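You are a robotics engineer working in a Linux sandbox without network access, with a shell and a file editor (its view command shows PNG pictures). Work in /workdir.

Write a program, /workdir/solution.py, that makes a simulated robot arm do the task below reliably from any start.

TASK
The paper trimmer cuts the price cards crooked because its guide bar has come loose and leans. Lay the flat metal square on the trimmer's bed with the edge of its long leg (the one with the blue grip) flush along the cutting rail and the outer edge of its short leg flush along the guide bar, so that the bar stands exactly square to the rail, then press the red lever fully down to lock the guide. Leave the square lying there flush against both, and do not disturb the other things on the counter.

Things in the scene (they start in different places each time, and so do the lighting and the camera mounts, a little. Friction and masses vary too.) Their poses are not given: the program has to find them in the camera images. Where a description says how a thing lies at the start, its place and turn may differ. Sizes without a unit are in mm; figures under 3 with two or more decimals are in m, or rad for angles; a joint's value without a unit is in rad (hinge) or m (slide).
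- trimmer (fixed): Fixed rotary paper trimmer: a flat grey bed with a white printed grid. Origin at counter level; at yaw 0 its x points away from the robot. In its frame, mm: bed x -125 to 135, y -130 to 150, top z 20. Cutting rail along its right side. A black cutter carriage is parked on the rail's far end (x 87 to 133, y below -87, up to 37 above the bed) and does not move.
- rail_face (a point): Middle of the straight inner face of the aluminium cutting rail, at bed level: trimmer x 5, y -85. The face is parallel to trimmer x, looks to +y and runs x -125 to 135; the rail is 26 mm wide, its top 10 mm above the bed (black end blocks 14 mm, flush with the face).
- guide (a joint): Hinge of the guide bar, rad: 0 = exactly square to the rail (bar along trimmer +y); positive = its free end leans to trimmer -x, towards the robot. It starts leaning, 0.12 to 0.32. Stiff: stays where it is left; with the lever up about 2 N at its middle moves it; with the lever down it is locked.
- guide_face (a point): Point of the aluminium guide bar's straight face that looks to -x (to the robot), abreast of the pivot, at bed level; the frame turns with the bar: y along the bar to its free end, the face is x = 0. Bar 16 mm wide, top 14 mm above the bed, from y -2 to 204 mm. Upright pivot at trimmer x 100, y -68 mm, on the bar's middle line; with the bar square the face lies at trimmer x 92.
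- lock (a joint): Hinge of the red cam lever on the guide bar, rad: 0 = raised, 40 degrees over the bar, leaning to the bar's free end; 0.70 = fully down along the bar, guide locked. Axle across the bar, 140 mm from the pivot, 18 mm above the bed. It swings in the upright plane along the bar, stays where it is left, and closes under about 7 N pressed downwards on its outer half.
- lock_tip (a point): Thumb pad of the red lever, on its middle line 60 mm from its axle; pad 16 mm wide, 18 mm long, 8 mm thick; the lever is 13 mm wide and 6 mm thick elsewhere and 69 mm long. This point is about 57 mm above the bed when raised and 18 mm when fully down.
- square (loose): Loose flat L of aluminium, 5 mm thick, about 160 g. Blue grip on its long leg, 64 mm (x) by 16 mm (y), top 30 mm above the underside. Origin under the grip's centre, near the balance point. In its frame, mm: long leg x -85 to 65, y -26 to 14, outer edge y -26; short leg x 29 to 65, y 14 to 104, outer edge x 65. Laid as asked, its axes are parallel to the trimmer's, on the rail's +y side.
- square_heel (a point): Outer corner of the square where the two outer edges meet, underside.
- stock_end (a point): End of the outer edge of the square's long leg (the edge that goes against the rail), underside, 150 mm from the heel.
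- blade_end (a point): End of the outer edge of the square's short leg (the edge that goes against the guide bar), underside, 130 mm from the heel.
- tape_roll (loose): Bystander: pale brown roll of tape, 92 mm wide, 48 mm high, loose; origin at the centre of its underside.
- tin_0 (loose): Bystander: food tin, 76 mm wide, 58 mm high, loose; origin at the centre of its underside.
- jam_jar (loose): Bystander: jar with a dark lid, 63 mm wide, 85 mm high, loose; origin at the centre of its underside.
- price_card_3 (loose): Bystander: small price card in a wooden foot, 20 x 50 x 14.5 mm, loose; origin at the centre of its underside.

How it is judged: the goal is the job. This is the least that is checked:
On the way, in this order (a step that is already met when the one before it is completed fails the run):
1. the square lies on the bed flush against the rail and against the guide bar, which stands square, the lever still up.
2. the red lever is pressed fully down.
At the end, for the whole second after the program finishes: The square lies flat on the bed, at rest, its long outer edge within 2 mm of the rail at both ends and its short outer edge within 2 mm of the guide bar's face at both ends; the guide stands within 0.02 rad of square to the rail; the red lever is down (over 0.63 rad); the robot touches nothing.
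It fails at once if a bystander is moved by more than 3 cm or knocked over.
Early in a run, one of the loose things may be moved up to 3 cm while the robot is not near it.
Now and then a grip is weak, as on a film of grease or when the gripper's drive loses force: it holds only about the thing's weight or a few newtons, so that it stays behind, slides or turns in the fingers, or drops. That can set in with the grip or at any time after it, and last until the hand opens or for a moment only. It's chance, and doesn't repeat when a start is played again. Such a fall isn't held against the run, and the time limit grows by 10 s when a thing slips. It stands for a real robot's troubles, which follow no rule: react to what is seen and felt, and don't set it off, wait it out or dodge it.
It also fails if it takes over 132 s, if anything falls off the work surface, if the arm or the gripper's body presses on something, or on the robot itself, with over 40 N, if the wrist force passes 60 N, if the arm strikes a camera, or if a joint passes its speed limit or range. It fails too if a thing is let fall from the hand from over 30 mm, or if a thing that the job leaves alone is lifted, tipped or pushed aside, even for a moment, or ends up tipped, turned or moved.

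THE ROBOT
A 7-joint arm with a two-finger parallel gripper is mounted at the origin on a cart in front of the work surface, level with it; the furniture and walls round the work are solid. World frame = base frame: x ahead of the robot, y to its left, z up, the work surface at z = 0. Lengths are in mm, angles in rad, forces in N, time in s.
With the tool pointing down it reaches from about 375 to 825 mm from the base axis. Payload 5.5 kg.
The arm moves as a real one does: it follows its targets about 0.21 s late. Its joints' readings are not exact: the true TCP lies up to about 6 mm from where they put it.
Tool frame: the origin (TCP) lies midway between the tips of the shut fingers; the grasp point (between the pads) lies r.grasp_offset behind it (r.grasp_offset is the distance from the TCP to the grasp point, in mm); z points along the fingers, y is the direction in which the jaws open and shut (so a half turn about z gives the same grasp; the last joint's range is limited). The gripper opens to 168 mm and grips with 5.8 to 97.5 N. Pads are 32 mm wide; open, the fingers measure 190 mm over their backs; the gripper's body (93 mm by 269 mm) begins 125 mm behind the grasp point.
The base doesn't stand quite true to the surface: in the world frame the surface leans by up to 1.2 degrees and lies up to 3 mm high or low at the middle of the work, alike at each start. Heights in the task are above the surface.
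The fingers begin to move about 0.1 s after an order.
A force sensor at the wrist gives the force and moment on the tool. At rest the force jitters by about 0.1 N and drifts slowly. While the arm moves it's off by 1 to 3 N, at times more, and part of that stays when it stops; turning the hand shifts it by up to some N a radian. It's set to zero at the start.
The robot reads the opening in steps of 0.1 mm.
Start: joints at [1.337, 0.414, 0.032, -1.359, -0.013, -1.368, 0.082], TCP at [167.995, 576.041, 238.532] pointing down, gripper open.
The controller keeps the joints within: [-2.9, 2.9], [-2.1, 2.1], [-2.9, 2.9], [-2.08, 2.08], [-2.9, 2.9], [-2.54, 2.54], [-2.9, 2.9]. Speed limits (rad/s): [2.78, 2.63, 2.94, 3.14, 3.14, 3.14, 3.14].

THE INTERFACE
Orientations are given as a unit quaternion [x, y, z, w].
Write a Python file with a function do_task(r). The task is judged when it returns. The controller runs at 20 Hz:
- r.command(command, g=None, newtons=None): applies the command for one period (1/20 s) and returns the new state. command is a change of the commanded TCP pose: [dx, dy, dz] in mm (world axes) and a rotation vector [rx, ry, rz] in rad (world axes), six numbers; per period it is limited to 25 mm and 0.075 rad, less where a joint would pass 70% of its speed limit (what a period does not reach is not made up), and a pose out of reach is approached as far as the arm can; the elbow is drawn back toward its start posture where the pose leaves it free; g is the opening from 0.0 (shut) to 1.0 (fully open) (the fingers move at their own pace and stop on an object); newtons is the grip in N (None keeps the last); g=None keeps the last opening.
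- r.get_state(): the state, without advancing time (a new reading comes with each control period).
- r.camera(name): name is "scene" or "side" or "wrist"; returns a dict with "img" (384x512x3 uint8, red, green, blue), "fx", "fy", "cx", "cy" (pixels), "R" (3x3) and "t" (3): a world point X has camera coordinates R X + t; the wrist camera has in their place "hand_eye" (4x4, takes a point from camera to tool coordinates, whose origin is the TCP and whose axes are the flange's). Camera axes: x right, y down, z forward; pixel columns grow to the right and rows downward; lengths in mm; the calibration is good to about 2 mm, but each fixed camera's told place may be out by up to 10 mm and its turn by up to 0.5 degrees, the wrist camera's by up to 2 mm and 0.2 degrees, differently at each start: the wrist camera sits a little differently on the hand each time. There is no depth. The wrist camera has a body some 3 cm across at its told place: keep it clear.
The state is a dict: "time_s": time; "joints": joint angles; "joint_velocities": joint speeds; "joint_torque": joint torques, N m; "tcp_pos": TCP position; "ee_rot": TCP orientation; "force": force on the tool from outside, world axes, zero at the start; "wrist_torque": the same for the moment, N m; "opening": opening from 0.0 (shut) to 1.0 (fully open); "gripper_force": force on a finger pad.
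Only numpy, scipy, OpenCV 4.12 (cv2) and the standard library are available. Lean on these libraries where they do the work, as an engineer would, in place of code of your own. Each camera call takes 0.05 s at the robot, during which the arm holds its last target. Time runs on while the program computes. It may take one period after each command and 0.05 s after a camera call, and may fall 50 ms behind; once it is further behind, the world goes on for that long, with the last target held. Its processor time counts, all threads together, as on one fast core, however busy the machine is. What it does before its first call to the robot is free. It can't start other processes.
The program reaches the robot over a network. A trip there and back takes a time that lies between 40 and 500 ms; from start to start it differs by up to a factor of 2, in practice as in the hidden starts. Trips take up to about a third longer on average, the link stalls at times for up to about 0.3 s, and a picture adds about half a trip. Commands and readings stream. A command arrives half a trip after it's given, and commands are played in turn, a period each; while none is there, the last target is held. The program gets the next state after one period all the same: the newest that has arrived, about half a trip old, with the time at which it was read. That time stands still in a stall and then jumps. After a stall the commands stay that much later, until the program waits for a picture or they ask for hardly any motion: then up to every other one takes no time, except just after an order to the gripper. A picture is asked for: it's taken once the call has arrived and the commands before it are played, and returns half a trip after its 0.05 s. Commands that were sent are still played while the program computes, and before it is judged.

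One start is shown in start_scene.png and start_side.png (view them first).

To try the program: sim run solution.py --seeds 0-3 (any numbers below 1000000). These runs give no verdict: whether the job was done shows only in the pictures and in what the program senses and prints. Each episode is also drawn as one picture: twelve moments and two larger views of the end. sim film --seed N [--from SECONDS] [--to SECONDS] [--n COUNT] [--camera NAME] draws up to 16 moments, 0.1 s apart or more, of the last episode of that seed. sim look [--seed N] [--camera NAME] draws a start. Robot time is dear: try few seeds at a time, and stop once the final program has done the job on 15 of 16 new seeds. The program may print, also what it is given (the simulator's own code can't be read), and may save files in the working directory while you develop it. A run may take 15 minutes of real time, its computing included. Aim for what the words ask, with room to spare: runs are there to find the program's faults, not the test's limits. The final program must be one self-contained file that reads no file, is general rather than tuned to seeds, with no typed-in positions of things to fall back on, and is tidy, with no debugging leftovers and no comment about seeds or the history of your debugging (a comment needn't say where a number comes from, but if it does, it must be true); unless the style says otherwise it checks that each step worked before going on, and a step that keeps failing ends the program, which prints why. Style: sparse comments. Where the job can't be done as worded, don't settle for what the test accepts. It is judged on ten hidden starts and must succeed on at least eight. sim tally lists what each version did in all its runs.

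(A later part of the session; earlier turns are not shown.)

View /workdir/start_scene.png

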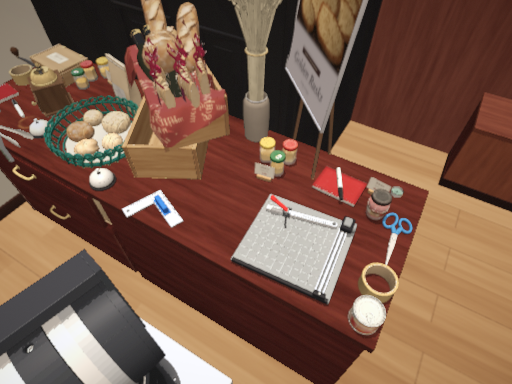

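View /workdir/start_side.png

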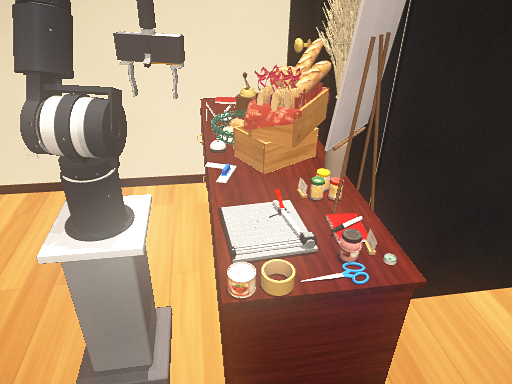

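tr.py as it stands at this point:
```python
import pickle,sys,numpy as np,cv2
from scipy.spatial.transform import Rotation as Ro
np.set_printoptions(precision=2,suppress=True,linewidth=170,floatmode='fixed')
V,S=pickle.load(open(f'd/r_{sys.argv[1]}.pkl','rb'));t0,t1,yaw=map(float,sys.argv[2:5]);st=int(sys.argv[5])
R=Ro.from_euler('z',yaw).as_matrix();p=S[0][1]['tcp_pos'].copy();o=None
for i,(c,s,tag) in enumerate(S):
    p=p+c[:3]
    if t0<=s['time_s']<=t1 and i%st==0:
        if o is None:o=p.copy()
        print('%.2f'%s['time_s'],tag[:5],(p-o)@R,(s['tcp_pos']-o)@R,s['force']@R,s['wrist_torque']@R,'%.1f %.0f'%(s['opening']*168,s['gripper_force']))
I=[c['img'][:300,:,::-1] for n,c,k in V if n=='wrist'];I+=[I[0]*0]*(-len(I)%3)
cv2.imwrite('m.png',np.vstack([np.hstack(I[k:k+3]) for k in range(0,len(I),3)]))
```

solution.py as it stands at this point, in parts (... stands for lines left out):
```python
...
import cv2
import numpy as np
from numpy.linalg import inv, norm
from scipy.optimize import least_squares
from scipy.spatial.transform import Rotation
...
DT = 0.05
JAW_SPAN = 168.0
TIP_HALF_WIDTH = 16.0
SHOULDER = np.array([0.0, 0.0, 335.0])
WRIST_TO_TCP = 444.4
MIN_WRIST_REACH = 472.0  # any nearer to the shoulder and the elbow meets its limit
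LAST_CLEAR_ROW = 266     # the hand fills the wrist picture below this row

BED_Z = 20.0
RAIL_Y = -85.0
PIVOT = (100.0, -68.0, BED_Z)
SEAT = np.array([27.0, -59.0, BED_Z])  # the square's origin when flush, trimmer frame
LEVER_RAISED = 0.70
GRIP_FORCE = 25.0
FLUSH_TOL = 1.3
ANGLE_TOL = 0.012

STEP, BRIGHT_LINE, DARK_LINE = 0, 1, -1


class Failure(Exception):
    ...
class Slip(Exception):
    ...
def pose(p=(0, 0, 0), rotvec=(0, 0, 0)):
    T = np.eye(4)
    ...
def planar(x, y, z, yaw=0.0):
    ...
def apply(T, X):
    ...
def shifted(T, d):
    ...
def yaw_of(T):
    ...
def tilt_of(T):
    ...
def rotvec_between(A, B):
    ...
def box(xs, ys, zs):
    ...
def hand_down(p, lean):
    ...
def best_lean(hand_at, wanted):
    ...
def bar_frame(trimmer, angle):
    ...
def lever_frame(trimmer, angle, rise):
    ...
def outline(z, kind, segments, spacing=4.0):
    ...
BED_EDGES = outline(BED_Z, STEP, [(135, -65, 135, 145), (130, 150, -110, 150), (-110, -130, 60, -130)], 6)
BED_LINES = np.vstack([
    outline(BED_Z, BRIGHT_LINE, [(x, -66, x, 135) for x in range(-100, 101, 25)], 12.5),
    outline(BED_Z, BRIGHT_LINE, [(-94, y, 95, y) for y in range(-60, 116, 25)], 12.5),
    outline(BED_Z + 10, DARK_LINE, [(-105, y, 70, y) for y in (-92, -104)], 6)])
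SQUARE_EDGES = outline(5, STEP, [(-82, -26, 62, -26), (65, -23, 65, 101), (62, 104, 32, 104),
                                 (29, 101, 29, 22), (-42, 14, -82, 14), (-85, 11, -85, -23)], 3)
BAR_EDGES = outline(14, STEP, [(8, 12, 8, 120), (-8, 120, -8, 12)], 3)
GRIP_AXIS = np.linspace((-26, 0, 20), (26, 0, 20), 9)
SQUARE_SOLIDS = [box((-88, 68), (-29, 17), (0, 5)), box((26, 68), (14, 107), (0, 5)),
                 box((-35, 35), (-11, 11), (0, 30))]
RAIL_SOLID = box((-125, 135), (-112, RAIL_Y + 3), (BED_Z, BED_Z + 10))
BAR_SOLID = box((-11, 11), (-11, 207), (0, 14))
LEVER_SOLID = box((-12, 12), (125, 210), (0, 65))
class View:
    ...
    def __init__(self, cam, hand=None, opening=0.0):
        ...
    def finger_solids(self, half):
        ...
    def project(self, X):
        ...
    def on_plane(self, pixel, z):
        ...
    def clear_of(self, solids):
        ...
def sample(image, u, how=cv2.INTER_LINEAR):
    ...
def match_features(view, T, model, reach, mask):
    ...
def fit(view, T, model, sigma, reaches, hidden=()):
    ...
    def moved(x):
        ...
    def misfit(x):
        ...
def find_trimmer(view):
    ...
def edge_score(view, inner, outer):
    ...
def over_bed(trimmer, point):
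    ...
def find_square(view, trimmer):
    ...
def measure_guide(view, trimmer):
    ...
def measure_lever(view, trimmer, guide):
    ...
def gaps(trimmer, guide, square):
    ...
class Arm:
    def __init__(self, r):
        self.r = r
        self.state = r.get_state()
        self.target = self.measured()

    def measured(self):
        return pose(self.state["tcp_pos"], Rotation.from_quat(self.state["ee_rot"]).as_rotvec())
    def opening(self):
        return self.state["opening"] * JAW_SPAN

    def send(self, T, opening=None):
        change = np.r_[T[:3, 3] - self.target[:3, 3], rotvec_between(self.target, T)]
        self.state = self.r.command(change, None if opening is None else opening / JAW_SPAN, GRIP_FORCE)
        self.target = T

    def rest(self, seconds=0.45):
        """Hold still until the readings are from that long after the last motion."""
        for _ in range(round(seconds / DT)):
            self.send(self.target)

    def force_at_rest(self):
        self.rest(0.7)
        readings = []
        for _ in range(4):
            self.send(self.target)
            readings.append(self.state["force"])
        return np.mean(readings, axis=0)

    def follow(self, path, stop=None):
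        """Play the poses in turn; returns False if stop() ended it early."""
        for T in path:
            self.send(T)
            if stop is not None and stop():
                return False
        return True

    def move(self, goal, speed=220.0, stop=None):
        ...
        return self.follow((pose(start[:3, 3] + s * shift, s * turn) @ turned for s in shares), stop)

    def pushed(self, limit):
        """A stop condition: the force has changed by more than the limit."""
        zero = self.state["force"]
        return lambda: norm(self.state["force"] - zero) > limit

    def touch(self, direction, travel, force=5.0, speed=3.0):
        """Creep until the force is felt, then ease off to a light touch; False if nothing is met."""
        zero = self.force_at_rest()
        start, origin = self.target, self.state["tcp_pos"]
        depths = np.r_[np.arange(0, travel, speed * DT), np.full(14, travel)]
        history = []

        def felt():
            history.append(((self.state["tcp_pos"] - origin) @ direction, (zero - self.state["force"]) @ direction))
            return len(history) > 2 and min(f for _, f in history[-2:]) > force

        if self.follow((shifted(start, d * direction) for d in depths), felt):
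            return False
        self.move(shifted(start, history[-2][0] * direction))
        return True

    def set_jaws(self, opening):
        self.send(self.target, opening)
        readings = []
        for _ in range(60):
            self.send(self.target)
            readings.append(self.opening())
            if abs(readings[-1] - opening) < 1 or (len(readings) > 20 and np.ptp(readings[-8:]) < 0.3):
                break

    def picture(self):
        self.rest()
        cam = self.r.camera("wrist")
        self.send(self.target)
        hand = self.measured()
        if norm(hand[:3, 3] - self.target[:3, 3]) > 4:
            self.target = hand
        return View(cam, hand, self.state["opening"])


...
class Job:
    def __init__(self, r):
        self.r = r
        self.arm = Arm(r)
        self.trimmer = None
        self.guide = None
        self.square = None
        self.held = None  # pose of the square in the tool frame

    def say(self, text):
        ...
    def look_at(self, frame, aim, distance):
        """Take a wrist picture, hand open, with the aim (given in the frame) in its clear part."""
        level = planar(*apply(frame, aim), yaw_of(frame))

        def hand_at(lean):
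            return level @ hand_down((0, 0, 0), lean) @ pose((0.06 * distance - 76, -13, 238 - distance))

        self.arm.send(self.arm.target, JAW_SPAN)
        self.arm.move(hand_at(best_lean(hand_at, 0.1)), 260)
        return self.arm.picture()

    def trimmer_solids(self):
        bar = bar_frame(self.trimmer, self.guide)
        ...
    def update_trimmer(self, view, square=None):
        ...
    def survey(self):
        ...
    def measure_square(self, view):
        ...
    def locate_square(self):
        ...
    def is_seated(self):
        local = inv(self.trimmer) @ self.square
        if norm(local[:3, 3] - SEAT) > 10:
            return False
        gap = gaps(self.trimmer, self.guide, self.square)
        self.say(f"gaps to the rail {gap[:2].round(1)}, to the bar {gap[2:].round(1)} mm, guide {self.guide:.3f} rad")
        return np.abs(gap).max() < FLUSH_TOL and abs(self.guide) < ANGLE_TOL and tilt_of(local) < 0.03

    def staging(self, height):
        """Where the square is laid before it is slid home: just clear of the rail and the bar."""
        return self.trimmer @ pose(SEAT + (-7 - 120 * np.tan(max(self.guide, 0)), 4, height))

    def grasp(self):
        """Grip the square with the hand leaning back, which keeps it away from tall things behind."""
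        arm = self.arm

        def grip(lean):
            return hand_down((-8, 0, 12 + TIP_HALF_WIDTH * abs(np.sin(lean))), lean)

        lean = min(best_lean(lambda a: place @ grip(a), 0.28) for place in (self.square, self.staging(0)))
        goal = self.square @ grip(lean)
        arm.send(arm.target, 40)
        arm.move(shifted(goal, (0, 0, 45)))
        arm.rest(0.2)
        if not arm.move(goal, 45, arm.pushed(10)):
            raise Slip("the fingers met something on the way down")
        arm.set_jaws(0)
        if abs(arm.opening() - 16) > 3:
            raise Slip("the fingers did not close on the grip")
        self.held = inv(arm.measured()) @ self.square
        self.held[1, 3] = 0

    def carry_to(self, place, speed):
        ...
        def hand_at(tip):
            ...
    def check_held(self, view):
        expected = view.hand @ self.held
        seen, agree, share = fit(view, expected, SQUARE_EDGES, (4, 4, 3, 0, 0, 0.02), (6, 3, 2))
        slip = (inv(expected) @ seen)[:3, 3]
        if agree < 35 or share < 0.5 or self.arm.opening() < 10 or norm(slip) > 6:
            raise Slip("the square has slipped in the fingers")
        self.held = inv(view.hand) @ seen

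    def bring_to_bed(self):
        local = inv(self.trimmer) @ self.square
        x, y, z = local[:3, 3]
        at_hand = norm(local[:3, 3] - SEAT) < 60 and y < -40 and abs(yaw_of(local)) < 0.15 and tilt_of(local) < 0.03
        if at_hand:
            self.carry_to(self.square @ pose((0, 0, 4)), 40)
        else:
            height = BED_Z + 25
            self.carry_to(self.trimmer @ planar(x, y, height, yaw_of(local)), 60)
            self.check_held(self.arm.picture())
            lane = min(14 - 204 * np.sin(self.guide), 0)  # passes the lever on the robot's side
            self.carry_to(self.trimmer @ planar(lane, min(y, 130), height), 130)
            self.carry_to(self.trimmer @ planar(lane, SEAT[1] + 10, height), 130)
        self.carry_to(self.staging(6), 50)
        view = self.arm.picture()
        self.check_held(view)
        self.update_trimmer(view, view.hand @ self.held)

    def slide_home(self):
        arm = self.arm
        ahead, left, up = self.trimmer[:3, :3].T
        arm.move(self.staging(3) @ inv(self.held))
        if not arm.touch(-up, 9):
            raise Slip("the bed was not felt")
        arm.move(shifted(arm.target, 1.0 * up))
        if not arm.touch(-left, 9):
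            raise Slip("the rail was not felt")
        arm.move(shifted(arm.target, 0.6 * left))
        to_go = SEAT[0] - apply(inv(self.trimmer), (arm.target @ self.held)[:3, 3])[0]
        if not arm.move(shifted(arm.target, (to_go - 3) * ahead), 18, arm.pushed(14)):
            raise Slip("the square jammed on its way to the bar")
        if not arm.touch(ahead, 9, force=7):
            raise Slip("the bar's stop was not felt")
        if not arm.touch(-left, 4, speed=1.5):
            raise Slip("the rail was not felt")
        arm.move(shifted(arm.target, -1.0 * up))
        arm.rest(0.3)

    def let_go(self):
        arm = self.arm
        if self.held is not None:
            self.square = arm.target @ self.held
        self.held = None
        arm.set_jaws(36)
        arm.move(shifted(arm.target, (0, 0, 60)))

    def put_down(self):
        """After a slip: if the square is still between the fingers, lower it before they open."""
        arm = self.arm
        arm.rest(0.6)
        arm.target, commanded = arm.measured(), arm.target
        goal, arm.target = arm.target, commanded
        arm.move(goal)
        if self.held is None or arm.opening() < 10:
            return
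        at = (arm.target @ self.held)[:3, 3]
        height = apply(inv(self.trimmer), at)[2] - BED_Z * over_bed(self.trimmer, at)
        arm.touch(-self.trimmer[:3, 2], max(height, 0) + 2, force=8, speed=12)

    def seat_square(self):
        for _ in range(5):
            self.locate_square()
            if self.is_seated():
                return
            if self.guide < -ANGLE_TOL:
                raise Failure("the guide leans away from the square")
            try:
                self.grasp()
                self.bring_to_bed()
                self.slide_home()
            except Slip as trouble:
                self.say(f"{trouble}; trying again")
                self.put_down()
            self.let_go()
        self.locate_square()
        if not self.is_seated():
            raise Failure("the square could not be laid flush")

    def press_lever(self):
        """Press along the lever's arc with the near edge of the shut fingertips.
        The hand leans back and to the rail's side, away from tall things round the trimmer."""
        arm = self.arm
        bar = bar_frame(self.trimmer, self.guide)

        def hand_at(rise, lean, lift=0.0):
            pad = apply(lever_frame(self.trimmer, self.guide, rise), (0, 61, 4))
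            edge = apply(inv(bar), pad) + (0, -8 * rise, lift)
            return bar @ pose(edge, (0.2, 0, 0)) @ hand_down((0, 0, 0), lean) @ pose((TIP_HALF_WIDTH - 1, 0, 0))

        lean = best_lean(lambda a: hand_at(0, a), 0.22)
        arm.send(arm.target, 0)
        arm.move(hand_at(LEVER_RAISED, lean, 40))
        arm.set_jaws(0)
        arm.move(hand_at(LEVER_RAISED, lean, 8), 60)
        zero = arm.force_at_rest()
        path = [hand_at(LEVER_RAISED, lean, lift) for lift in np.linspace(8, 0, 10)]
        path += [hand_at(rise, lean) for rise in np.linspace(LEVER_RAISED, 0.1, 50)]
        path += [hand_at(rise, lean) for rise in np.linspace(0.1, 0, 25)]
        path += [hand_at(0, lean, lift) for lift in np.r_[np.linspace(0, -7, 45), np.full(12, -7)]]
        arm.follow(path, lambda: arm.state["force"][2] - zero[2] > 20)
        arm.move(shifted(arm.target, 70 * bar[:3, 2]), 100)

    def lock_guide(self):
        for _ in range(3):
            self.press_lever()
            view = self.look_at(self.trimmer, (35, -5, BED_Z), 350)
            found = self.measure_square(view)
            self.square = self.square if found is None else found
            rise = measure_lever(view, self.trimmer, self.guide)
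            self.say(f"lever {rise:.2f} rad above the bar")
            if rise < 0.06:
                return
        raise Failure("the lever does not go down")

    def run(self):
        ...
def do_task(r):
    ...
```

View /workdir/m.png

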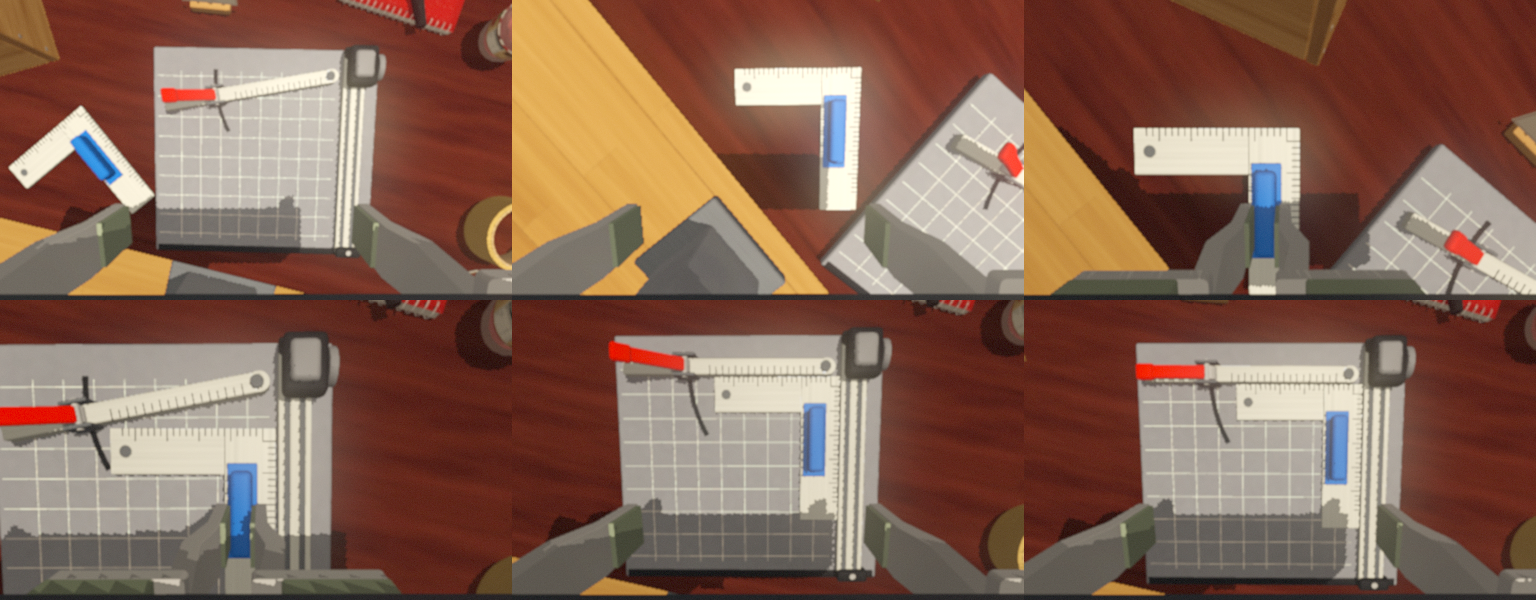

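```bash
cd /workdir; python3 - <<'E'
s=open('solution.py').read()
def rep(a,b):
    global s
    assert s.count(a)==1,(a,s.count(a)); s=s.replace(a,b)
def between(a,b,new):
    global s
    i=s.index(a);j=s.index(b,i);s=s[:i]+new+s[j:]
rep("GRIP_FORCE = 25.0\n","FIRM_GRIP, LIGHT_GRIP = 25.0, 7.0\n")
rep("        self.target = self.measured()\n\n    def measured","        self.target = self.measured()\n        self.grip_force = FIRM_GRIP\n\n    def measured")
rep("JAW_SPAN, GRIP_FORCE)","JAW_SPAN, self.grip_force)")
between("    def rest(self","    def follow",'''    def rest(self, seconds):
        for _ in range(round(seconds / DT)):
            self.send(self.target)

    def force_at_rest(self):
        self.rest(1.1)
        readings = []
        for _ in range(4):
            self.send(self.target)
            readings.append(self.state["force"])
        return np.mean(readings, axis=0)

''')
between("    def touch(self","    def set_jaws",'''    def touch(self, direction, travel, speed, force, back_off):
        """Creep until the force is felt, then stand back_off short of the contact; False if nothing is met."""
        zero = self.force_at_rest()
        start, origin = self.target, self.state["tcp_pos"]
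        depths = np.r_[np.arange(0, travel, speed * DT), np.full(20, travel)]
        if self.follow((shifted(start, d * direction) for d in depths),
                       lambda: (zero - self.state["force"]) @ direction > force):
            return False
        self.send(shifted(start, ((self.state["tcp_pos"] - origin) @ direction - back_off) * direction))
        return True

''')
rep("        self.rest()\n        cam","        self.rest(0.45)\n        cam")
rep("self.arm.send(self.arm.target, JAW_SPAN)","self.arm.send(self.arm.target, 125)")
rep("        self.held = None  # pose of the square in the tool frame\n","        self.held = None       # pose of the square in the tool frame\n        self.jaw_middle = 0.0  # tool y of the jaws' middle, as the wrist camera sees it\n")
rep("hand_down((-8, 0, 12","hand_down((-8, self.jaw_middle, 12")
rep("        goal = self.square @ grip(lean)\n","        goal = self.square @ grip(lean)\n        arm.grip_force = FIRM_GRIP\n")
rep("self.held[1, 3] = 0","self.held[1, 3] = self.jaw_middle")
rep("norm(slip) > 6:","norm(slip) > 5:")
rep("        self.held = inv(view.hand) @ seen\n","        self.held = inv(view.hand) @ seen\n        self.jaw_middle = self.held[1, 3]\n")
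rep('''        if at_hand:
            self.carry_to(self.square @ pose((0, 0, 4)), 40)
        else:
''','''        if not at_hand:
''')
rep("(-7 - 120 * np.tan(max(self.guide, 0)), 4, height))","(-7 - 120 * np.tan(max(self.guide, 0)), rail_gap, height))")
rep("def staging(self, height):","def staging(self, height, rail_gap=5.0):")
between("        arm.move(self.staging(3)","    def let_go",'''        arm.move(self.staging(2.5, rail_gap=2.2) @ inv(self.held))
        if not arm.touch(-up, 8, speed=1.1, force=2.0, back_off=1.0):
            raise Slip("the bed was not felt")
        to_go = SEAT[0] - apply(inv(self.trimmer), (arm.target @ self.held)[:3, 3])[0]
        if not arm.move(shifted(arm.target, (to_go - 3) * ahead), 16, arm.pushed(16)):
            raise Slip("the square jammed on its way to the bar")
        # The bar gives way until the square meets its pivot; it then lies along the short leg.
        if not arm.touch(ahead, 8, speed=1.4, force=5.0, back_off=0.2):
            raise Slip("the bar's pivot was not felt")
        if not arm.touch(-left, 6, speed=1.4, force=2.5, back_off=0.1):
            raise Slip("the rail was not felt")
        arm.move(shifted(arm.target, -0.8 * up))
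        arm.rest(0.6)

''')
between("        arm.rest(0.6)\n        arm.target, commanded","    def seat_square",'''        arm.grip_force = LIGHT_GRIP
        arm.move(arm.measured())
        arm.rest(1.0)
        if self.held is None or arm.opening() < 10:
            return
        square = arm.target @ self.held
        level = BED_Z * any(over_bed(self.trimmer, X) for X in apply(square, SQUARE_EDGES[:, :3]))
        drop = (inv(self.trimmer) @ square)[2, 3] - level - 2
        if drop > 0:
            arm.move(shifted(arm.target, -drop * self.trimmer[:3, 2]), 15, arm.pushed(15))

''')
rep("def press_lever(self):","def press_lever(self, force):")
rep("(0, -8 * rise, lift)","(0, -1 - 6 * rise, lift)")
rep("hand_at(0, a), 0.22)","hand_at(0, a), 0.4)")
between("        path += [hand_at(rise, lean) for rise in np.linspace(LEVER_RAISED","    def lock_guide",'''        path += [hand_at(rise, lean) for rise in np.linspace(LEVER_RAISED, 0.15, 50)]
        path += [hand_at(rise, lean) for rise in np.linspace(0.15, 0.06, 20)]
        path += [hand_at(rise, lean) for rise in np.linspace(0.06, 0, 45)]
        path += [hand_at(0, lean, lift) for lift in np.r_[np.linspace(0, -7, 90), np.full(20, -7)]]
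        arm.follow(path, lambda: arm.state["force"][2] - zero[2] > force)
        arm.send(shifted(arm.target, 2 * bar[:3, 2]))
        arm.move(shifted(arm.target, 6 * bar[:3, 2]), 12)
        arm.move(shifted(arm.target, 65 * bar[:3, 2]), 100)

''')
rep("        for _ in range(3):\n            self.press_lever()","        for force in (12, 17, 22):\n            self.press_lever(force)")
rep("rise < 0.06","rise < 0.04")
open('solution.py','w').write(s)
E
cat solution.py rec.txt > dev.py; sim run dev.py --seeds 13; sim run dev.py --seeds 19;  sim run dev.py --seeds 79
```

```text
seed 13: ran (59.76 s, 0.52 s of it while the program computed)
  peaks (forces smoothed over 0.04 s; joint_speed as a share of its limit): {'wrist_N': 24.44, 'joint_speed': 0.3}
  printed:
      5.3 s  trimmer found, guide at 0.204 rad
       0.0-5.5 survey [ 553.2   -153.6      0.4     -0.006    0.       0.151]
       5.5-8.8 locate_square [476.8   253.6    -1.2    -0.002   0.006   1.31 ] [-14.1   414.1     1.      0.      0.      1.158]
       8.8-12.2 grasp [-7.2    0.    17.3    3.141 -0.282  0.   ] 15.9 -1.97
       14.4-14.4 check_held [-8.2    2.1   19.     3.141 -0.282 -0.001]
       20.1-20.1 check_held [-7.9    1.8   21.1    3.141 -0.282  0.001]
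       20.1-20.2 update_trimmer True [ 552.9   -151.8     -1.2     -0.006    0.       0.154] 0.2079
       20.5-26.7 touch True
       28.6-33.9 touch True
       33.9-37.1 touch True
       20.2-37.9 slide_home [ 27.2   -58.4    21.5     0.001  -0.003  -0.002] [-1.761  6.54  -1.723]
       41.9-42.0 update_trimmer True [ 553.    -152.1     -0.6     -0.006    0.       0.152] -0.0021
       39.5-42.0 locate_square [ 587.9   -206.3     19.8     -0.006    0.       0.151] [ 26.3   -59.     20.     -0.      0.     -0.002]
     41.9 s  gaps to the rail [ 0.1 -0.1], to the bar [0.7 0.8] mm, guide -0.002 rad
       57.9-57.9 update_trimmer True [ 553.5   -153.4     -1.2     -0.006    0.       0.151] -0.0029
     57.9 s  lever -0.04 rad above the bar
     57.9 s  gaps to the rail [-0.  -0.1], to the bar [0.7 0.9] mm, guide -0.003 rad
     57.9 s  done
    rec 274380 min j4 -1.9790274382769066
seed 13 drawn, picture: /workdir/pics/film_5_13.png
1 run
seed 19: ran (43.5 s, 0.33 s of it while the program computed)
  peaks (forces smoothed over 0.04 s; joint_speed as a share of its limit): {'wrist_N': 31.29, 'joint_speed': 0.22}
  printed:
      4.0 s  trimmer found, guide at 0.182 rad
       0.0-4.2 survey [442.1    13.5    -1.1    -0.006  -0.007  -0.23 ]
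       4.2-7.0 locate_square [476.8   319.8    -2.6    -0.008   0.003   0.963] [-36.2   306.2     0.6     0.      0.      1.194]
      9.0 s  the fingers met something on the way down; trying again
       11.8-13.9 locate_square [476.2   319.7    -2.4    -0.008   0.003   0.962] [-36.7   305.9     0.8     0.      0.      1.193]
     16.1 s  the fingers met something on the way down; trying again
       18.9-20.9 locate_square [476.    319.4    -2.5    -0.008   0.003   0.96 ] [-36.8  305.6    0.6    0.     0.     1.19]
     23.0 s  the fingers met something on the way down; trying again
       25.9-27.9 locate_square [476.1   319.3    -2.5    -0.008   0.003   0.962] [-36.7   305.6     0.7     0.      0.      1.192]
     30.0 s  the fingers met something on the way down; trying again
       32.7-34.8 locate_square [476.2   319.5    -2.1    -0.008   0.003   0.961] [-36.7   305.8     1.1     0.      0.      1.191]
     36.9 s  the fingers met something on the way down; trying again
       39.8-41.8 locate_square [475.8   319.4    -2.2    -0.008   0.003   0.959] [-37.1  305.5    1.     0.     0.     1.19]
     41.8 s  giving up: the square could not be laid flush
    rec 274114 min j4 -1.9714358747217007
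seed 19 drawn, picture: /workdir/pics/film_6_19.png
1 run
seed 79: ran (53.73 s, 0.46 s of it while the program computed)
  peaks (forces smoothed over 0.04 s; joint_speed as a share of its limit): {'wrist_N': 24.27, 'joint_speed': 0.28}
  printed:
      4.9 s  trimmer found, guide at 0.139 rad
       0.0-5.0 survey [ 555.6   -151.9     -1.      -0.006    0.001   -0.241]
       5.0-7.9 locate_square [480.8   153.4    -3.1    -0.004   0.004   0.438] [-145.6    278.6     -0.6      0.       0.       0.679]
       7.9-11.2 grasp [-7.3   -0.    14.5   -3.141 -0.092  0.   ] 15.9 -1.98
       13.1-13.1 check_held [-8.1    0.6   16.5   -3.141 -0.092  0.001]
       17.7-17.7 check_held [-8.     0.2   17.8   -3.141 -0.092  0.002]
       17.7-17.8 update_trimmer True [ 556.8   -150.8     -3.2     -0.006    0.      -0.239] 0.1347
       17.9-23.9 touch True
       25.2-29.7 touch True
       29.7-33.4 touch True
       17.8-34.3 slide_home [ 26.1   -58.7    20.8     0.     -0.001   0.001] [ 0.382  5.862 -0.395]
       37.7-37.7 update_trimmer True [ 556.4   -150.1     -2.2     -0.006    0.      -0.238] -0.0027
       35.6-37.7 locate_square [ 568.8   -213.8     18.1     -0.006    0.      -0.238] [ 27.1 -59.1  20.   -0.    0.    0. ]
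     37.7 s  gaps to the rail [-0.1 -0. ], to the bar [-0.1  0.3] mm, guide -0.003 rad
       51.9-51.9 update_trimmer True [ 555.6   -150.7     -2.8     -0.006    0.      -0.239] 0.0027
     51.9 s  lever -0.01 rad above the bar
     51.9 s  gaps to the rail [-0.1 -0. ], to the bar [-0.  -0.3] mm, guide 0.003 rad
     51.9 s  done
    rec 268321 min j4 -1.9907027761105476
seed 79 drawn, picture: /workdir/pics/film_7_79.png
1 run
```

View /workdir/pics/film_6_19.png

```bash
cd /workdir; python3 tr.py 274114 7 11 0 2; python3 - <<'E'
import pickle,numpy as np
from scipy.spatial.transform import Rotation as Ro
V,S=pickle.load(open('d/r_274114.pkl','rb'))
for c,s,t in S:
    if 8.3<s['time_s']<9.4: print(s['time_s'],s['tcp_pos'].round(),Ro.from_quat(s['ee_rot']).as_euler('xyz').round(2),s['force'].round(1),s['wrist_torque'].round(2))
E
python3 tr.py 274380 20 39.5 .15 4
```

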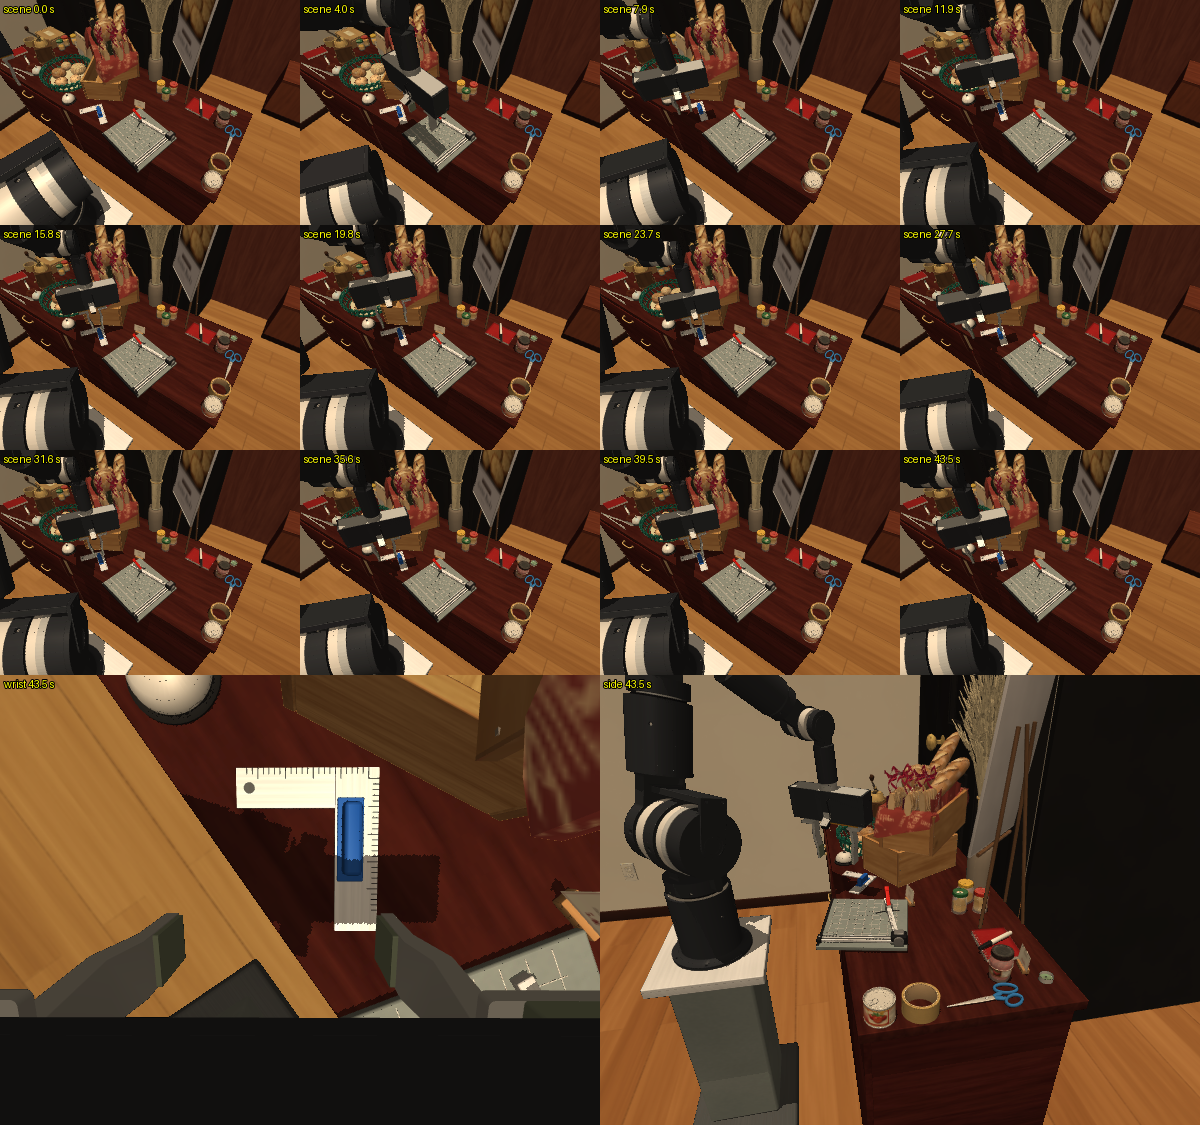

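```text
7.03 grasp [0.00 0.00 0.00] [ 0.25 -0.01  0.61] [ 0.59  0.34 -0.25] [-0.14  0.10 -0.00] 125.0 0
7.12 grasp [ 2.62  0.56 -1.26] [0.14 0.17 0.56] [ 0.15  0.12 -0.31] [-0.13  0.10 -0.01] 125.0 0
7.26 grasp [10.26  2.18 -4.91] [0.08 0.29 0.54] [ 0.45 -0.07 -0.33] [-0.13  0.10 -0.01] 125.0 0
7.36 grasp [ 22.23   4.72 -10.64] [0.07 0.31 0.53] [ 0.24  0.05 -0.07] [-0.15  0.10 -0.00] 125.0 0
7.42 grasp [ 37.47   7.95 -17.94] [0.07 0.31 0.53] [ 0.39 -0.12 -0.29] [-0.15  0.09  0.01] 125.0 0
7.45 grasp [ 54.63  11.59 -26.16] [0.07 0.31 0.53] [ 0.35 -0.01 -0.39] [-0.15  0.10  0.00] 125.0 0
7.55 grasp [ 72.18  15.32 -34.56] [0.11 0.39 0.52] [ 0.28 -0.23 -0.22] [-0.17  0.11 -0.01] 119.0 0
7.71 grasp [ 88.57  18.79 -42.40] [ 3.33  3.77 -0.15] [-0.79 -0.10 -0.46] [-0.18  0.23  0.00] 86.9 0
7.81 grasp [102.33  21.71 -48.99] [ 9.77  5.89 -2.65] [-0.26 -0.55 -0.04] [-0.10  0.10 -0.01] 65.0 0
7.95 grasp [112.24  23.81 -53.74] [21.52  6.41 -9.05] [-1.33 -0.81 -0.08] [-0.16  0.17 -0.01] 42.2 0
8.00 grasp [117.43  24.92 -56.22] [ 27.79   7.59 -11.82] [-0.37 -1.26 -0.20] [-0.13  0.13  0.01] 40.8 0
8.08 grasp [118.09  25.06 -56.54] [ 39.61  10.73 -17.45] [-0.30 -0.69  0.97] [-0.08  0.07  0.00] 40.1 0
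8.15 grasp [118.09  25.06 -56.54] [ 49.90  13.55 -22.79] [ 0.41 -0.18  0.82] [-0.02  0.07 -0.00] 40.0 0
8.25 grasp [118.09  25.06 -56.79] [ 66.59  16.94 -31.33] [ 0.29  0.49 -0.10] [ 0.02 -0.01  0.01] 40.0 0
8.44 grasp [118.09  25.06 -58.77] [ 95.51  22.70 -46.72] [ 1.16  1.28 -0.79] [ 0.11 -0.14  0.00] 40.0 0
8.54 grasp [118.09  25.06 -62.54] [106.41  24.84 -52.85] [ 1.21  0.13 -1.00] [ 0.15 -0.17  0.00] 40.0 0
8.63 grasp [118.09  25.06 -67.79] [112.63  25.54 -56.41] [ 1.21  1.08 -0.82] [ 0.17 -0.18  0.00] 40.0 0
8.72 grasp [118.09  25.06 -74.03] [115.34  25.29 -57.23] [-0.01  0.06 -1.09] [ 0.15 -0.14  0.01] 40.0 0
8.82 grasp [118.09  25.06 -80.72] [116.34  25.19 -56.60] [-1.89 -1.51 -0.53] [ 0.05  0.06 -0.35] 40.0 0
8.91 grasp [118.09  25.06 -87.26] [116.44  24.88 -56.69] [-5.83 -4.48  0.97] [-0.27  0.08 -0.93] 40.0 0
9.01 put_d [118.06  25.05 -89.61] [116.75  24.92 -57.00] [-10.29  -8.70   2.92] [-0.58  0.14 -1.59] 40.0 0
9.15 put_d [117.83  25.03 -84.52] [117.20  24.71 -58.22] [-11.64 -13.27   6.55] [-1.01 -0.15 -2.17] 40.0 0
9.23 put_d [117.45  24.98 -75.95] [117.64  24.40 -61.42] [-11.54 -14.90   7.50] [-1.13 -0.29 -2.40] 40.0 0
9.36 put_d [117.04  24.93 -66.62] [117.52  23.72 -68.59] [-12.06 -17.72   7.79] [-1.22 -0.42 -2.80] 40.0 0
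9.46 put_d [116.72  24.90 -59.50] [117.29  23.14 -75.04] [-12.93 -20.88   9.18] [-1.30 -0.61 -3.20] 40.0 0
9.56 put_d [116.60  24.88 -56.84] [116.97  22.46 -81.01] [-13.39 -22.30   9.27] [-1.23 -0.75 -3.34] 40.0 0
9.66 put_d [116.60  24.88 -56.84] [116.50  21.98 -83.46] [ -9.65 -22.30   2.82] [-0.86 -0.08 -3.16] 40.0 0
9.74 put_d [116.60  24.88 -56.84] [116.47  22.25 -83.45] [-12.75 -23.83  -5.86] [-0.48  0.88 -3.54] 40.0 0
9.78 put_d [116.60  24.88 -56.84] [116.06  22.36 -82.63] [ -8.69 -14.47  -3.93] [-0.22  0.61 -2.22] 40.0 0
9.88 put_d [116.60  24.88 -56.84] [114.74  22.70 -77.34] [-4.31 -6.21 -1.84] [-0.02  0.27 -0.95] 40.0 0
10.03 put_d [116.60  24.88 -56.84] [115.03  24.24 -65.46] [-3.87 -4.01 -1.81] [-0.03  0.22 -0.74] 40.0 0
10.12 put_d [116.60  24.88 -56.84] [115.56  24.77 -61.13] [-2.71 -3.19  0.34] [-0.01  0.17 -0.58] 40.0 0
10.18 put_d [116.60  24.88 -56.84] [115.70  24.94 -59.32] [-2.63 -3.39 -0.50] [ 0.00  0.14 -0.50] 40.0 0
10.27 put_d [116.60  24.88 -56.84] [115.76  24.96 -58.29] [-2.68 -3.41 -1.32] [ 0.01  0.15 -0.47] 40.0 0
10.46 put_d [116.60  24.88 -56.84] [116.23  25.02 -57.17] [-3.45 -3.96 -1.01] [-0.04  0.26 -0.67] 40.0 0
10.55 put_d [116.60  24.88 -56.84] [116.55  25.13 -56.72] [-4.42 -4.77 -1.84] [-0.10  0.35 -0.84] 40.0 0
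10.66 let_g [116.60  24.88 -56.84] [116.77  25.26 -56.41] [-6.30 -5.99 -1.62] [-0.16  0.46 -1.07] 40.0 0
10.76 let_g [116.60  24.88 -56.84] [116.91  25.37 -56.23] [-7.60 -6.85 -2.25] [-0.24  0.61 -1.30] 40.0 0
10.84 let_g [116.60  24.88 -56.84] [117.02  25.46 -56.09] [-9.05 -8.06 -2.42] [-0.30  0.71 -1.50] 40.0 0
10.93 let_g [116.60  24.88 -56.84] [117.15  25.54 -55.94] [-10.01  -9.08  -2.74] [-0.35  0.81 -1.68] 40.0 0
8.3667 [439. 309.  71.] [3.14 0.03 0.96] [-0.3 -0.2 -0.4] [ 0.08 -0.08  0.01]
8.4417 [450. 311.  66.] [3.14 0.05 0.96] [ 1.2  1.3 -0.8] [ 0.11 -0.14  0.  ]
8.4917 [456. 312.  62.] [3.14 0.06 0.96] [ 2.   0.8 -0.6] [ 0.12 -0.15  0.  ]
8.5417 [460. 313.  59.] [3.14 0.06 0.96] [ 1.2  0.1 -1. ] [ 0.15 -0.17  0.  ]
8.5833 [464. 314.  57.] [3.14 0.07 0.96] [ 1.6  0.1 -0.1] [ 0.19 -0.19  0.01]
8.6333 [467. 314.  56.] [3.14 0.07 0.96] [ 1.2  1.1 -0.8] [ 0.17 -0.18  0.  ]
8.6833 [468. 314.  55.] [3.14 0.08 0.96] [ 0.9 -0.1 -0.7] [ 0.17 -0.16  0.02]
8.725 [469. 314.  55.] [3.14 0.08 0.96] [-0.   0.1 -1.1] [ 0.15 -0.14  0.01]
8.7667 [470. 314.  55.] [3.14 0.08 0.96] [ 0.6 -0.2 -0.1] [ 0.14 -0.1   0.01]
8.8167 [470. 313.  56.] [3.13 0.08 0.96] [-1.9 -1.5 -0.5] [ 0.05  0.06 -0.35]
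8.8667 [470. 313.  56.] [3.13 0.08 0.96] [-4.1 -3.2  0.7] [-0.13  0.03 -0.65]
8.9083 [471. 313.  56.] [3.13 0.08 0.96] [-5.8 -4.5  1. ] [-0.27  0.08 -0.93]
8.9583 [471. 313.  55.] [3.13 0.08 0.96] [-8.1 -6.4  2. ] [-0.43  0.09 -1.27]
9.0083 [471. 313.  55.] [3.13 0.08 0.96] [-10.3  -8.7   2.9] [-0.58  0.14 -1.59]
9.1 [471. 313.  55.] [3.13 0.08 0.96] [ -9.8 -10.9   5.2] [-0.8  -0.11 -1.89]
9.15 [471. 313.  54.] [3.13 0.08 0.96] [-11.6 -13.3   6.5] [-1.01 -0.15 -2.17]
9.1833 [472. 313.  53.] [3.13 0.08 0.96] [-11.7 -14.1   7. ] [-1.08 -0.23 -2.32]
9.2333 [472. 313.  51.] [3.13 0.08 0.96] [-11.5 -14.9   7.5] [-1.13 -0.29 -2.4 ]
9.2833 [472. 312.  48.] [3.13 0.08 0.95] [-12.3 -15.9   7.3] [-1.15 -0.34 -2.52]
9.3583 [472. 312.  44.] [3.13 0.08 0.95] [-12.1 -17.7   7.8] [-1.22 -0.42 -2.8 ]
20.33 slide [0.00 0.00 0.00] [0.46 1.07 2.61] [ 1.19  1.19 -1.77] [-0.00  0.72 -0.05] 15.9 25
20.56 touch [-0.05 -0.46 -1.07] [0.32 1.10 2.58] [ 1.47  1.16 -1.52] [-0.00  0.71 -0.04] 15.9 25
20.77 touch [-0.05 -0.46 -1.07] [0.23 1.12 2.55] [ 1.13  1.08 -1.69] [-0.00  0.72 -0.03] 15.9 25
20.98 touch [-0.05 -0.46 -1.07] [0.39 0.89 2.15] [ 1.51  1.32 -1.65] [ 0.03  0.72 -0.02] 15.9 25
21.18 touch [-0.05 -0.46 -1.07] [ 0.57 -0.03  1.12] [ 1.40  1.33 -1.69] [ 0.00  0.72 -0.05] 15.9 25
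21.38 touch [-0.05 -0.46 -1.07] [ 0.43 -0.51  0.54] [ 1.01  1.30 -1.21] [-0.01  0.71 -0.06] 15.9 25
21.51 touch [-0.05 -0.46 -1.07] [ 0.26 -0.17 -0.24] [ 1.34  1.15 -1.75] [-0.00  0.72 -0.04] 15.9 25
21.79 touch [-0.05 -0.46 -1.07] [-0.47  0.03 -1.77] [ 1.10  1.30 -1.57] [-0.01  0.73 -0.05] 15.9 25
21.98 touch [-0.05 -0.47 -1.24] [-0.16 -0.10 -1.13] [ 1.42  1.37 -0.94] [-0.01  0.72 -0.03] 15.9 25
22.18 touch [-0.05 -0.47 -1.46] [ 0.11 -0.21 -0.57] [ 1.60  1.23 -1.56] [-0.01  0.71 -0.05] 15.9 25
22.33 touch [-0.05 -0.47 -1.68] [ 0.07 -0.22 -0.60] [ 1.51  1.38 -1.29] [ 0.00  0.72 -0.04] 15.9 25
22.53 touch [-0.05 -0.47 -1.90] [ 0.11 -0.19 -0.58] [ 1.32  1.25 -1.07] [-0.00  0.72 -0.04] 15.9 25
22.79 touch [-0.05 -0.47 -2.12] [ 0.11 -0.23 -0.59] [ 1.47  1.28 -1.33] [ 0.01  0.72 -0.05] 15.9 25
22.95 touch [-0.05 -0.47 -2.34] [ 0.11 -0.21 -0.75] [ 1.60  1.42 -1.52] [-0.01  0.72 -0.04] 15.9 25
23.07 touch [-0.05 -0.47 -2.56] [ 0.10 -0.21 -0.88] [ 1.74  1.56 -1.59] [ 0.00  0.70 -0.04] 15.9 25
23.39 touch [-0.05 -0.48 -2.78] [ 0.11 -0.22 -1.23] [ 1.43  1.48 -1.61] [-0.00  0.71 -0.04] 15.9 25
23.57 touch [-0.05 -0.48 -3.00] [ 0.11 -0.22 -1.42] [ 1.29  1.57 -1.57] [-0.01  0.71 -0.04] 15.9 25
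23.71 touch [-0.05 -0.48 -3.22] [ 0.11 -0.22 -1.57] [ 1.35  1.12 -1.41] [ 0.01  0.72 -0.05] 15.9 25
23.97 touch [-0.05 -0.48 -3.44] [ 0.11 -0.22 -1.85] [ 1.07  1.31 -1.54] [-0.01  0.72 -0.04] 15.9 25
24.16 touch [-0.05 -0.48 -3.66] [ 0.11 -0.22 -2.06] [ 0.67  1.51 -1.81] [-0.01  0.71 -0.04] 15.9 25
24.39 touch [-0.05 -0.48 -3.88] [ 0.11 -0.23 -2.32] [ 1.08  1.28 -1.88] [-0.00  0.72 -0.04] 15.9 25
24.55 touch [-0.05 -0.48 -4.10] [ 0.11 -0.22 -2.50] [ 1.10  1.18 -1.63] [-0.01  0.70 -0.04] 15.9 25
24.78 touch [-0.05 -0.49 -4.32] [ 0.11 -0.23 -2.75] [ 0.75  1.43 -1.90] [ 0.01  0.71 -0.05] 15.9 25
24.97 touch [-0.05 -0.49 -4.54] [ 0.11 -0.23 -2.96] [ 1.04  1.60 -1.84] [ 0.00  0.71 -0.04] 15.9 25
25.17 touch [-0.05 -0.49 -4.76] [ 0.11 -0.23 -3.17] [ 0.95  1.26 -1.84] [ 0.00  0.71 -0.03] 15.9 25
25.32 touch [-0.05 -0.49 -4.98] [ 0.11 -0.23 -3.34] [ 1.00  1.24 -1.62] [-0.00  0.71 -0.05] 15.9 25
25.55 touch [-0.05 -0.49 -5.20] [ 0.11 -0.24 -3.60] [ 1.11  1.14 -1.76] [ 0.00  0.72 -0.04] 15.9 25
25.73 touch [-0.05 -0.49 -5.42] [ 0.11 -0.24 -3.79] [ 1.26  1.35 -1.48] [ 0.00  0.71 -0.04] 15.9 25
25.98 touch [-0.05 -0.49 -5.64] [ 0.11 -0.24 -4.06] [ 1.05  1.42 -1.58] [-0.00  0.71 -0.04] 15.9 25
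26.18 touch [-0.05 -0.50 -5.86] [ 0.11 -0.24 -4.28] [ 1.08  1.37 -1.62] [-0.00  0.72 -0.05] 15.9 25
26.38 touch [-0.05 -0.50 -6.08] [ 0.11 -0.24 -4.50] [ 0.92  1.59 -1.34] [-0.00  0.71 -0.05] 15.9 25
26.57 touch [-0.05 -0.50 -6.30] [ 0.12 -0.25 -4.72] [ 1.04  1.67 -1.03] [ 0.02  0.70 -0.03] 15.9 25
26.77 slide [ 0.00 -0.48 -3.08] [ 0.24 -0.32 -4.79] [0.39 2.25 2.38] [ 0.11  0.63 -0.01] 15.9 25
26.89 slide [ 1.25 -0.47 -3.08] [ 0.33 -0.39 -4.80] [-0.28  2.56  5.87] [0.19 0.55 0.03] 15.9 25
27.12 slide [ 4.02 -0.46 -3.08] [ 0.52 -0.53 -4.81] [-0.72  3.10  9.95] [0.31 0.45 0.08] 15.9 25
27.31 slide [ 8.00 -0.45 -3.08] [ 0.69 -0.65 -4.82] [-1.13  3.34 12.79] [0.41 0.37 0.11] 15.9 25
27.50 slide [12.74 -0.43 -3.08] [ 0.84 -0.76 -4.82] [-1.16  3.57 14.21] [0.46 0.29 0.14] 15.9 25
27.66 slide [17.69 -0.41 -3.08] [ 0.83 -1.34 -3.89] [ 1.27  1.26 -1.39] [ 0.00  0.73 -0.05] 15.9 25
27.96 slide [22.29 -0.40 -3.08] [ 0.13 -0.03 -3.32] [ 0.89  1.75 -1.81] [ 0.04  0.78 -0.03] 15.9 25
28.16 slide [26.00 -0.38 -3.08] [ 4.61 -1.71 -0.79] [ 0.47  0.87 -1.46] [-0.00  0.68 -0.05] 15.9 25
28.39 slide [28.42 -0.37 -3.08] [ 9.16 -1.40 -1.98] [-1.35  0.28 -1.79] [-0.20  1.26  0.04] 15.9 25
28.58 slide [29.26 -0.37 -3.08] [13.75 -0.36 -2.68] [-1.02  1.88 -1.00] [0.02 1.23 0.14] 15.9 25
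28.77 touch [29.26 -0.37 -3.08] [18.50 -0.05 -2.64] [-0.58  0.88 -2.31] [0.03 1.23 0.18] 15.9 25
28.97 touch [29.26 -0.37 -3.08] [22.98 -0.07 -2.61] [-0.16  1.69 -1.94] [0.07 1.22 0.18] 15.9 25
29.18 touch [29.26 -0.37 -3.08] [26.68 -0.08 -2.60] [-0.77  1.79 -2.02] [0.07 1.23 0.18] 15.9 25
29.36 touch [29.26 -0.37 -3.08] [28.67  0.14 -2.58] [-0.67  1.01 -2.46] [-0.04  1.19  0.13] 15.9 25
29.45 touch [29.26 -0.37 -3.08] [29.36  0.43 -2.54] [-0.37  0.85 -2.19] [-0.14  1.18  0.05] 15.9 25
29.60 touch [29.26 -0.37 -3.08] [30.04  1.30 -2.66] [-0.66  1.03 -2.11] [-0.11  1.18  0.07] 15.9 25
29.93 touch [29.33 -0.37 -3.08] [30.04  0.63 -2.96] [ 0.49  1.36 -1.57] [0.02 0.87 0.05] 15.9 25
30.12 touch [29.61 -0.37 -3.08] [29.89 -0.03 -3.12] [ 1.10  1.29 -1.78] [ 0.01  0.76 -0.01] 15.9 25
30.38 touch [29.89 -0.37 -3.08] [29.03  0.42 -3.05] [ 1.38  1.20 -1.75] [-0.00  0.72 -0.04] 15.9 25
30.56 touch [30.17 -0.37 -3.08] [29.29  0.10 -2.59] [ 1.51  1.13 -1.73] [-0.00  0.70 -0.04] 15.9 25
30.74 touch [30.45 -0.37 -3.08] [29.35 -0.01 -2.58] [ 1.30  1.07 -1.92] [-0.01  0.71 -0.04] 15.9 25
30.98 touch [30.73 -0.37 -3.08] [29.55 -0.09 -2.56] [ 1.18  1.32 -1.50] [ 0.00  0.71 -0.05] 15.9 25
31.18 touch [31.01 -0.36 -3.08] [29.83 -0.10 -2.57] [ 1.13  1.06 -1.44] [-0.01  0.73 -0.03] 15.9 25
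31.39 touch [31.29 -0.36 -3.08] [29.99 -0.10 -2.61] [ 0.09  0.97 -1.56] [-0.04  0.93  0.03] 15.9 25
31.58 touch [31.57 -0.36 -3.08] [30.15 -0.11 -2.65] [-0.49  0.61 -1.54] [-0.09  1.18  0.09] 15.9 25
31.77 touch [31.85 -0.36 -3.08] [30.49 -0.07 -2.64] [-0.33  0.64 -1.51] [-0.08  1.19  0.10] 15.9 25
31.93 touch [32.13 -0.36 -3.08] [30.73 -0.05 -2.64] [-0.60  0.88 -1.40] [-0.07  1.21  0.09] 15.9 25
32.13 touch [32.41 -0.36 -3.08] [31.02 -0.02 -2.65] [-0.35  0.80 -1.27] [-0.06  1.20  0.12] 15.9 25
32.39 touch [32.69 -0.36 -3.08] [31.34  0.00 -2.68] [-0.23  1.15 -1.20] [-0.03  1.21  0.11] 15.9 25
32.58 touch [32.97 -0.36 -3.08] [31.56  0.02 -2.71] [-0.20  1.02 -0.86] [-0.04  1.18  0.11] 15.9 25
32.77 touch [33.25 -0.36 -3.08] [31.77  0.05 -2.75] [-0.45  1.04 -0.87] [-0.04  1.17  0.11] 15.9 25
32.98 touch [33.53 -0.36 -3.08] [31.96  0.10 -2.80] [-0.53  1.08 -0.98] [-0.05  1.18  0.10] 15.9 25
33.08 touch [33.81 -0.35 -3.08] [32.06  0.13 -2.83] [-0.29  1.05 -0.89] [-0.04  1.19  0.10] 15.9 25
33.36 touch [34.09 -0.35 -3.08] [32.30  0.21 -2.93] [-0.50  0.88 -1.31] [-0.05  1.25  0.11] 15.9 25
33.59 touch [34.37 -0.35 -3.08] [32.36  0.21 -3.02] [-3.32  1.46 -0.38] [0.06 1.89 0.13] 15.9 25
33.75 touch [34.65 -0.35 -3.08] [32.39  0.20 -3.08] [-4.91  1.50 -0.46] [0.09 2.30 0.12] 15.9 25
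33.95 touch [31.19 -0.36 -3.08] [32.43  0.18 -3.15] [-6.20  1.68 -0.10] [0.15 2.70 0.13] 15.9 25
34.15 touch [31.19 -0.36 -3.08] [32.47  0.16 -3.22] [-7.92  2.02  0.38] [0.20 3.14 0.15] 15.9 25
34.39 touch [31.19 -0.36 -3.08] [32.51  0.13 -3.30] [-10.33   2.45   0.87] [0.30 3.66 0.19] 15.9 25
34.59 touch [31.19 -0.36 -3.08] [32.57  0.07 -3.35] [-11.80   3.49   0.37] [0.60 4.11 0.28] 15.9 25
34.75 touch [31.19 -0.36 -3.08] [32.53 -0.80 -2.17] [-5.73  2.47 -2.89] [0.16 2.68 0.18] 15.9 25
34.98 touch [31.19 -0.36 -3.08] [32.51 -1.09 -1.60] [-4.63  1.60 -2.87] [0.04 2.52 0.12] 15.9 25
35.18 touch [31.19 -0.36 -3.08] [32.51 -1.03 -1.64] [-4.74  1.36 -2.89] [-0.07  2.55  0.06] 15.9 25
35.38 touch [31.19 -0.50 -3.08] [32.51 -1.01 -1.63] [-4.74  1.12 -2.67] [-0.08  2.53  0.02] 15.9 25
35.55 touch [31.20 -0.78 -3.08] [32.51 -1.01 -1.61] [-4.32  1.33 -2.70] [-0.12  2.44 -0.03] 15.9 25
35.77 touch [31.20 -1.06 -3.08] [32.51 -1.02 -1.62] [-4.55  1.50 -2.47] [-0.02  2.50 -0.02] 15.9 25
35.99 touch [31.20 -1.34 -3.07] [32.51 -1.03 -1.62] [-4.64  1.37 -2.58] [-0.02  2.53 -0.04] 15.9 25
36.09 touch [31.20 -1.62 -3.07] [32.51 -1.06 -1.63] [-4.83  1.70 -2.54] [ 0.09  2.57 -0.01] 15.9 25
36.27 touch [31.20 -1.90 -3.07] [32.51 -1.19 -1.67] [-5.27  2.96 -1.83] [0.37 2.64 0.13] 15.9 25
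36.55 touch [31.20 -2.18 -3.07] [32.48 -1.46 -1.72] [-4.16  2.49 -2.19] [0.34 2.37 0.11] 15.9 25
36.78 touch [31.20 -2.46 -3.07] [32.46 -1.69 -1.75] [-3.51  2.42 -1.92] [0.28 2.11 0.08] 15.9 25
36.96 touch [31.20 -2.74 -3.07] [32.45 -1.81 -1.78] [-3.58  3.61 -1.74] [0.57 2.08 0.12] 15.9 25
37.15 slide [31.20 -1.08 -3.15] [32.45 -1.85 -1.82] [-4.34  4.78 -1.13] [0.96 2.25 0.19] 15.9 25
37.38 slide [31.20 -1.09 -3.88] [32.46 -1.90 -1.88] [-5.95  7.11 -0.34] [1.59 2.56 0.36] 15.9 25
37.58 slide [31.20 -1.09 -3.88] [32.48 -1.93 -1.94] [-7.01  9.33  0.29] [2.19 2.84 0.50] 15.9 25
37.76 slide [31.20 -1.09 -3.88] [32.46 -1.94 -2.01] [-5.81  8.39  0.25] [1.94 2.46 0.43] 15.9 25
37.93 slide [31.20 -1.09 -3.88] [32.38 -1.92 -2.06] [-0.76  6.73 -1.72] [1.44 1.15 0.38] 15.9 25
38.15 let_g [31.20 -1.09 -3.88] [32.34 -1.89 -2.37] [-0.41  6.15 -0.92] [1.28 1.02 0.35] 15.9 25
38.38 let_g [31.20 -1.09 -3.88] [31.91 -1.88 -2.80] [ 1.62  4.72 -2.05] [0.99 0.50 0.28] 15.9 25
38.47 let_g [31.20 -1.09 -3.88] [31.65 -1.86 -2.95] [ 1.42  3.88 -1.69] [0.77 0.55 0.20] 15.9 25
38.60 let_g [31.20 -1.09 -3.88] [31.37 -1.84 -3.09] [ 1.65  3.03 -1.88] [0.50 0.60 0.13] 15.9 25
38.91 let_g [31.20 -1.09 -3.12] [31.47 -1.85 -3.12] [ 1.80  1.22 -0.11] [ 0.03  0.56 -0.06] 35.9 0
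39.15 let_g [31.20 -1.09 13.11] [31.44 -1.22 -3.38] [ 1.19  1.20 -0.37] [ 0.01  0.58 -0.04] 36.0 0
39.35 let_g [31.20 -1.09 39.14] [31.43 -1.14 -3.43] [ 1.34  1.26 -0.41] [ 0.01  0.57 -0.04] 36.0 0
39.48 let_g [31.20 -1.09 55.37] [31.46 -1.04 -3.45] [ 1.02  1.33 -0.19] [ 0.02  0.58 -0.04] 36.0 0
```

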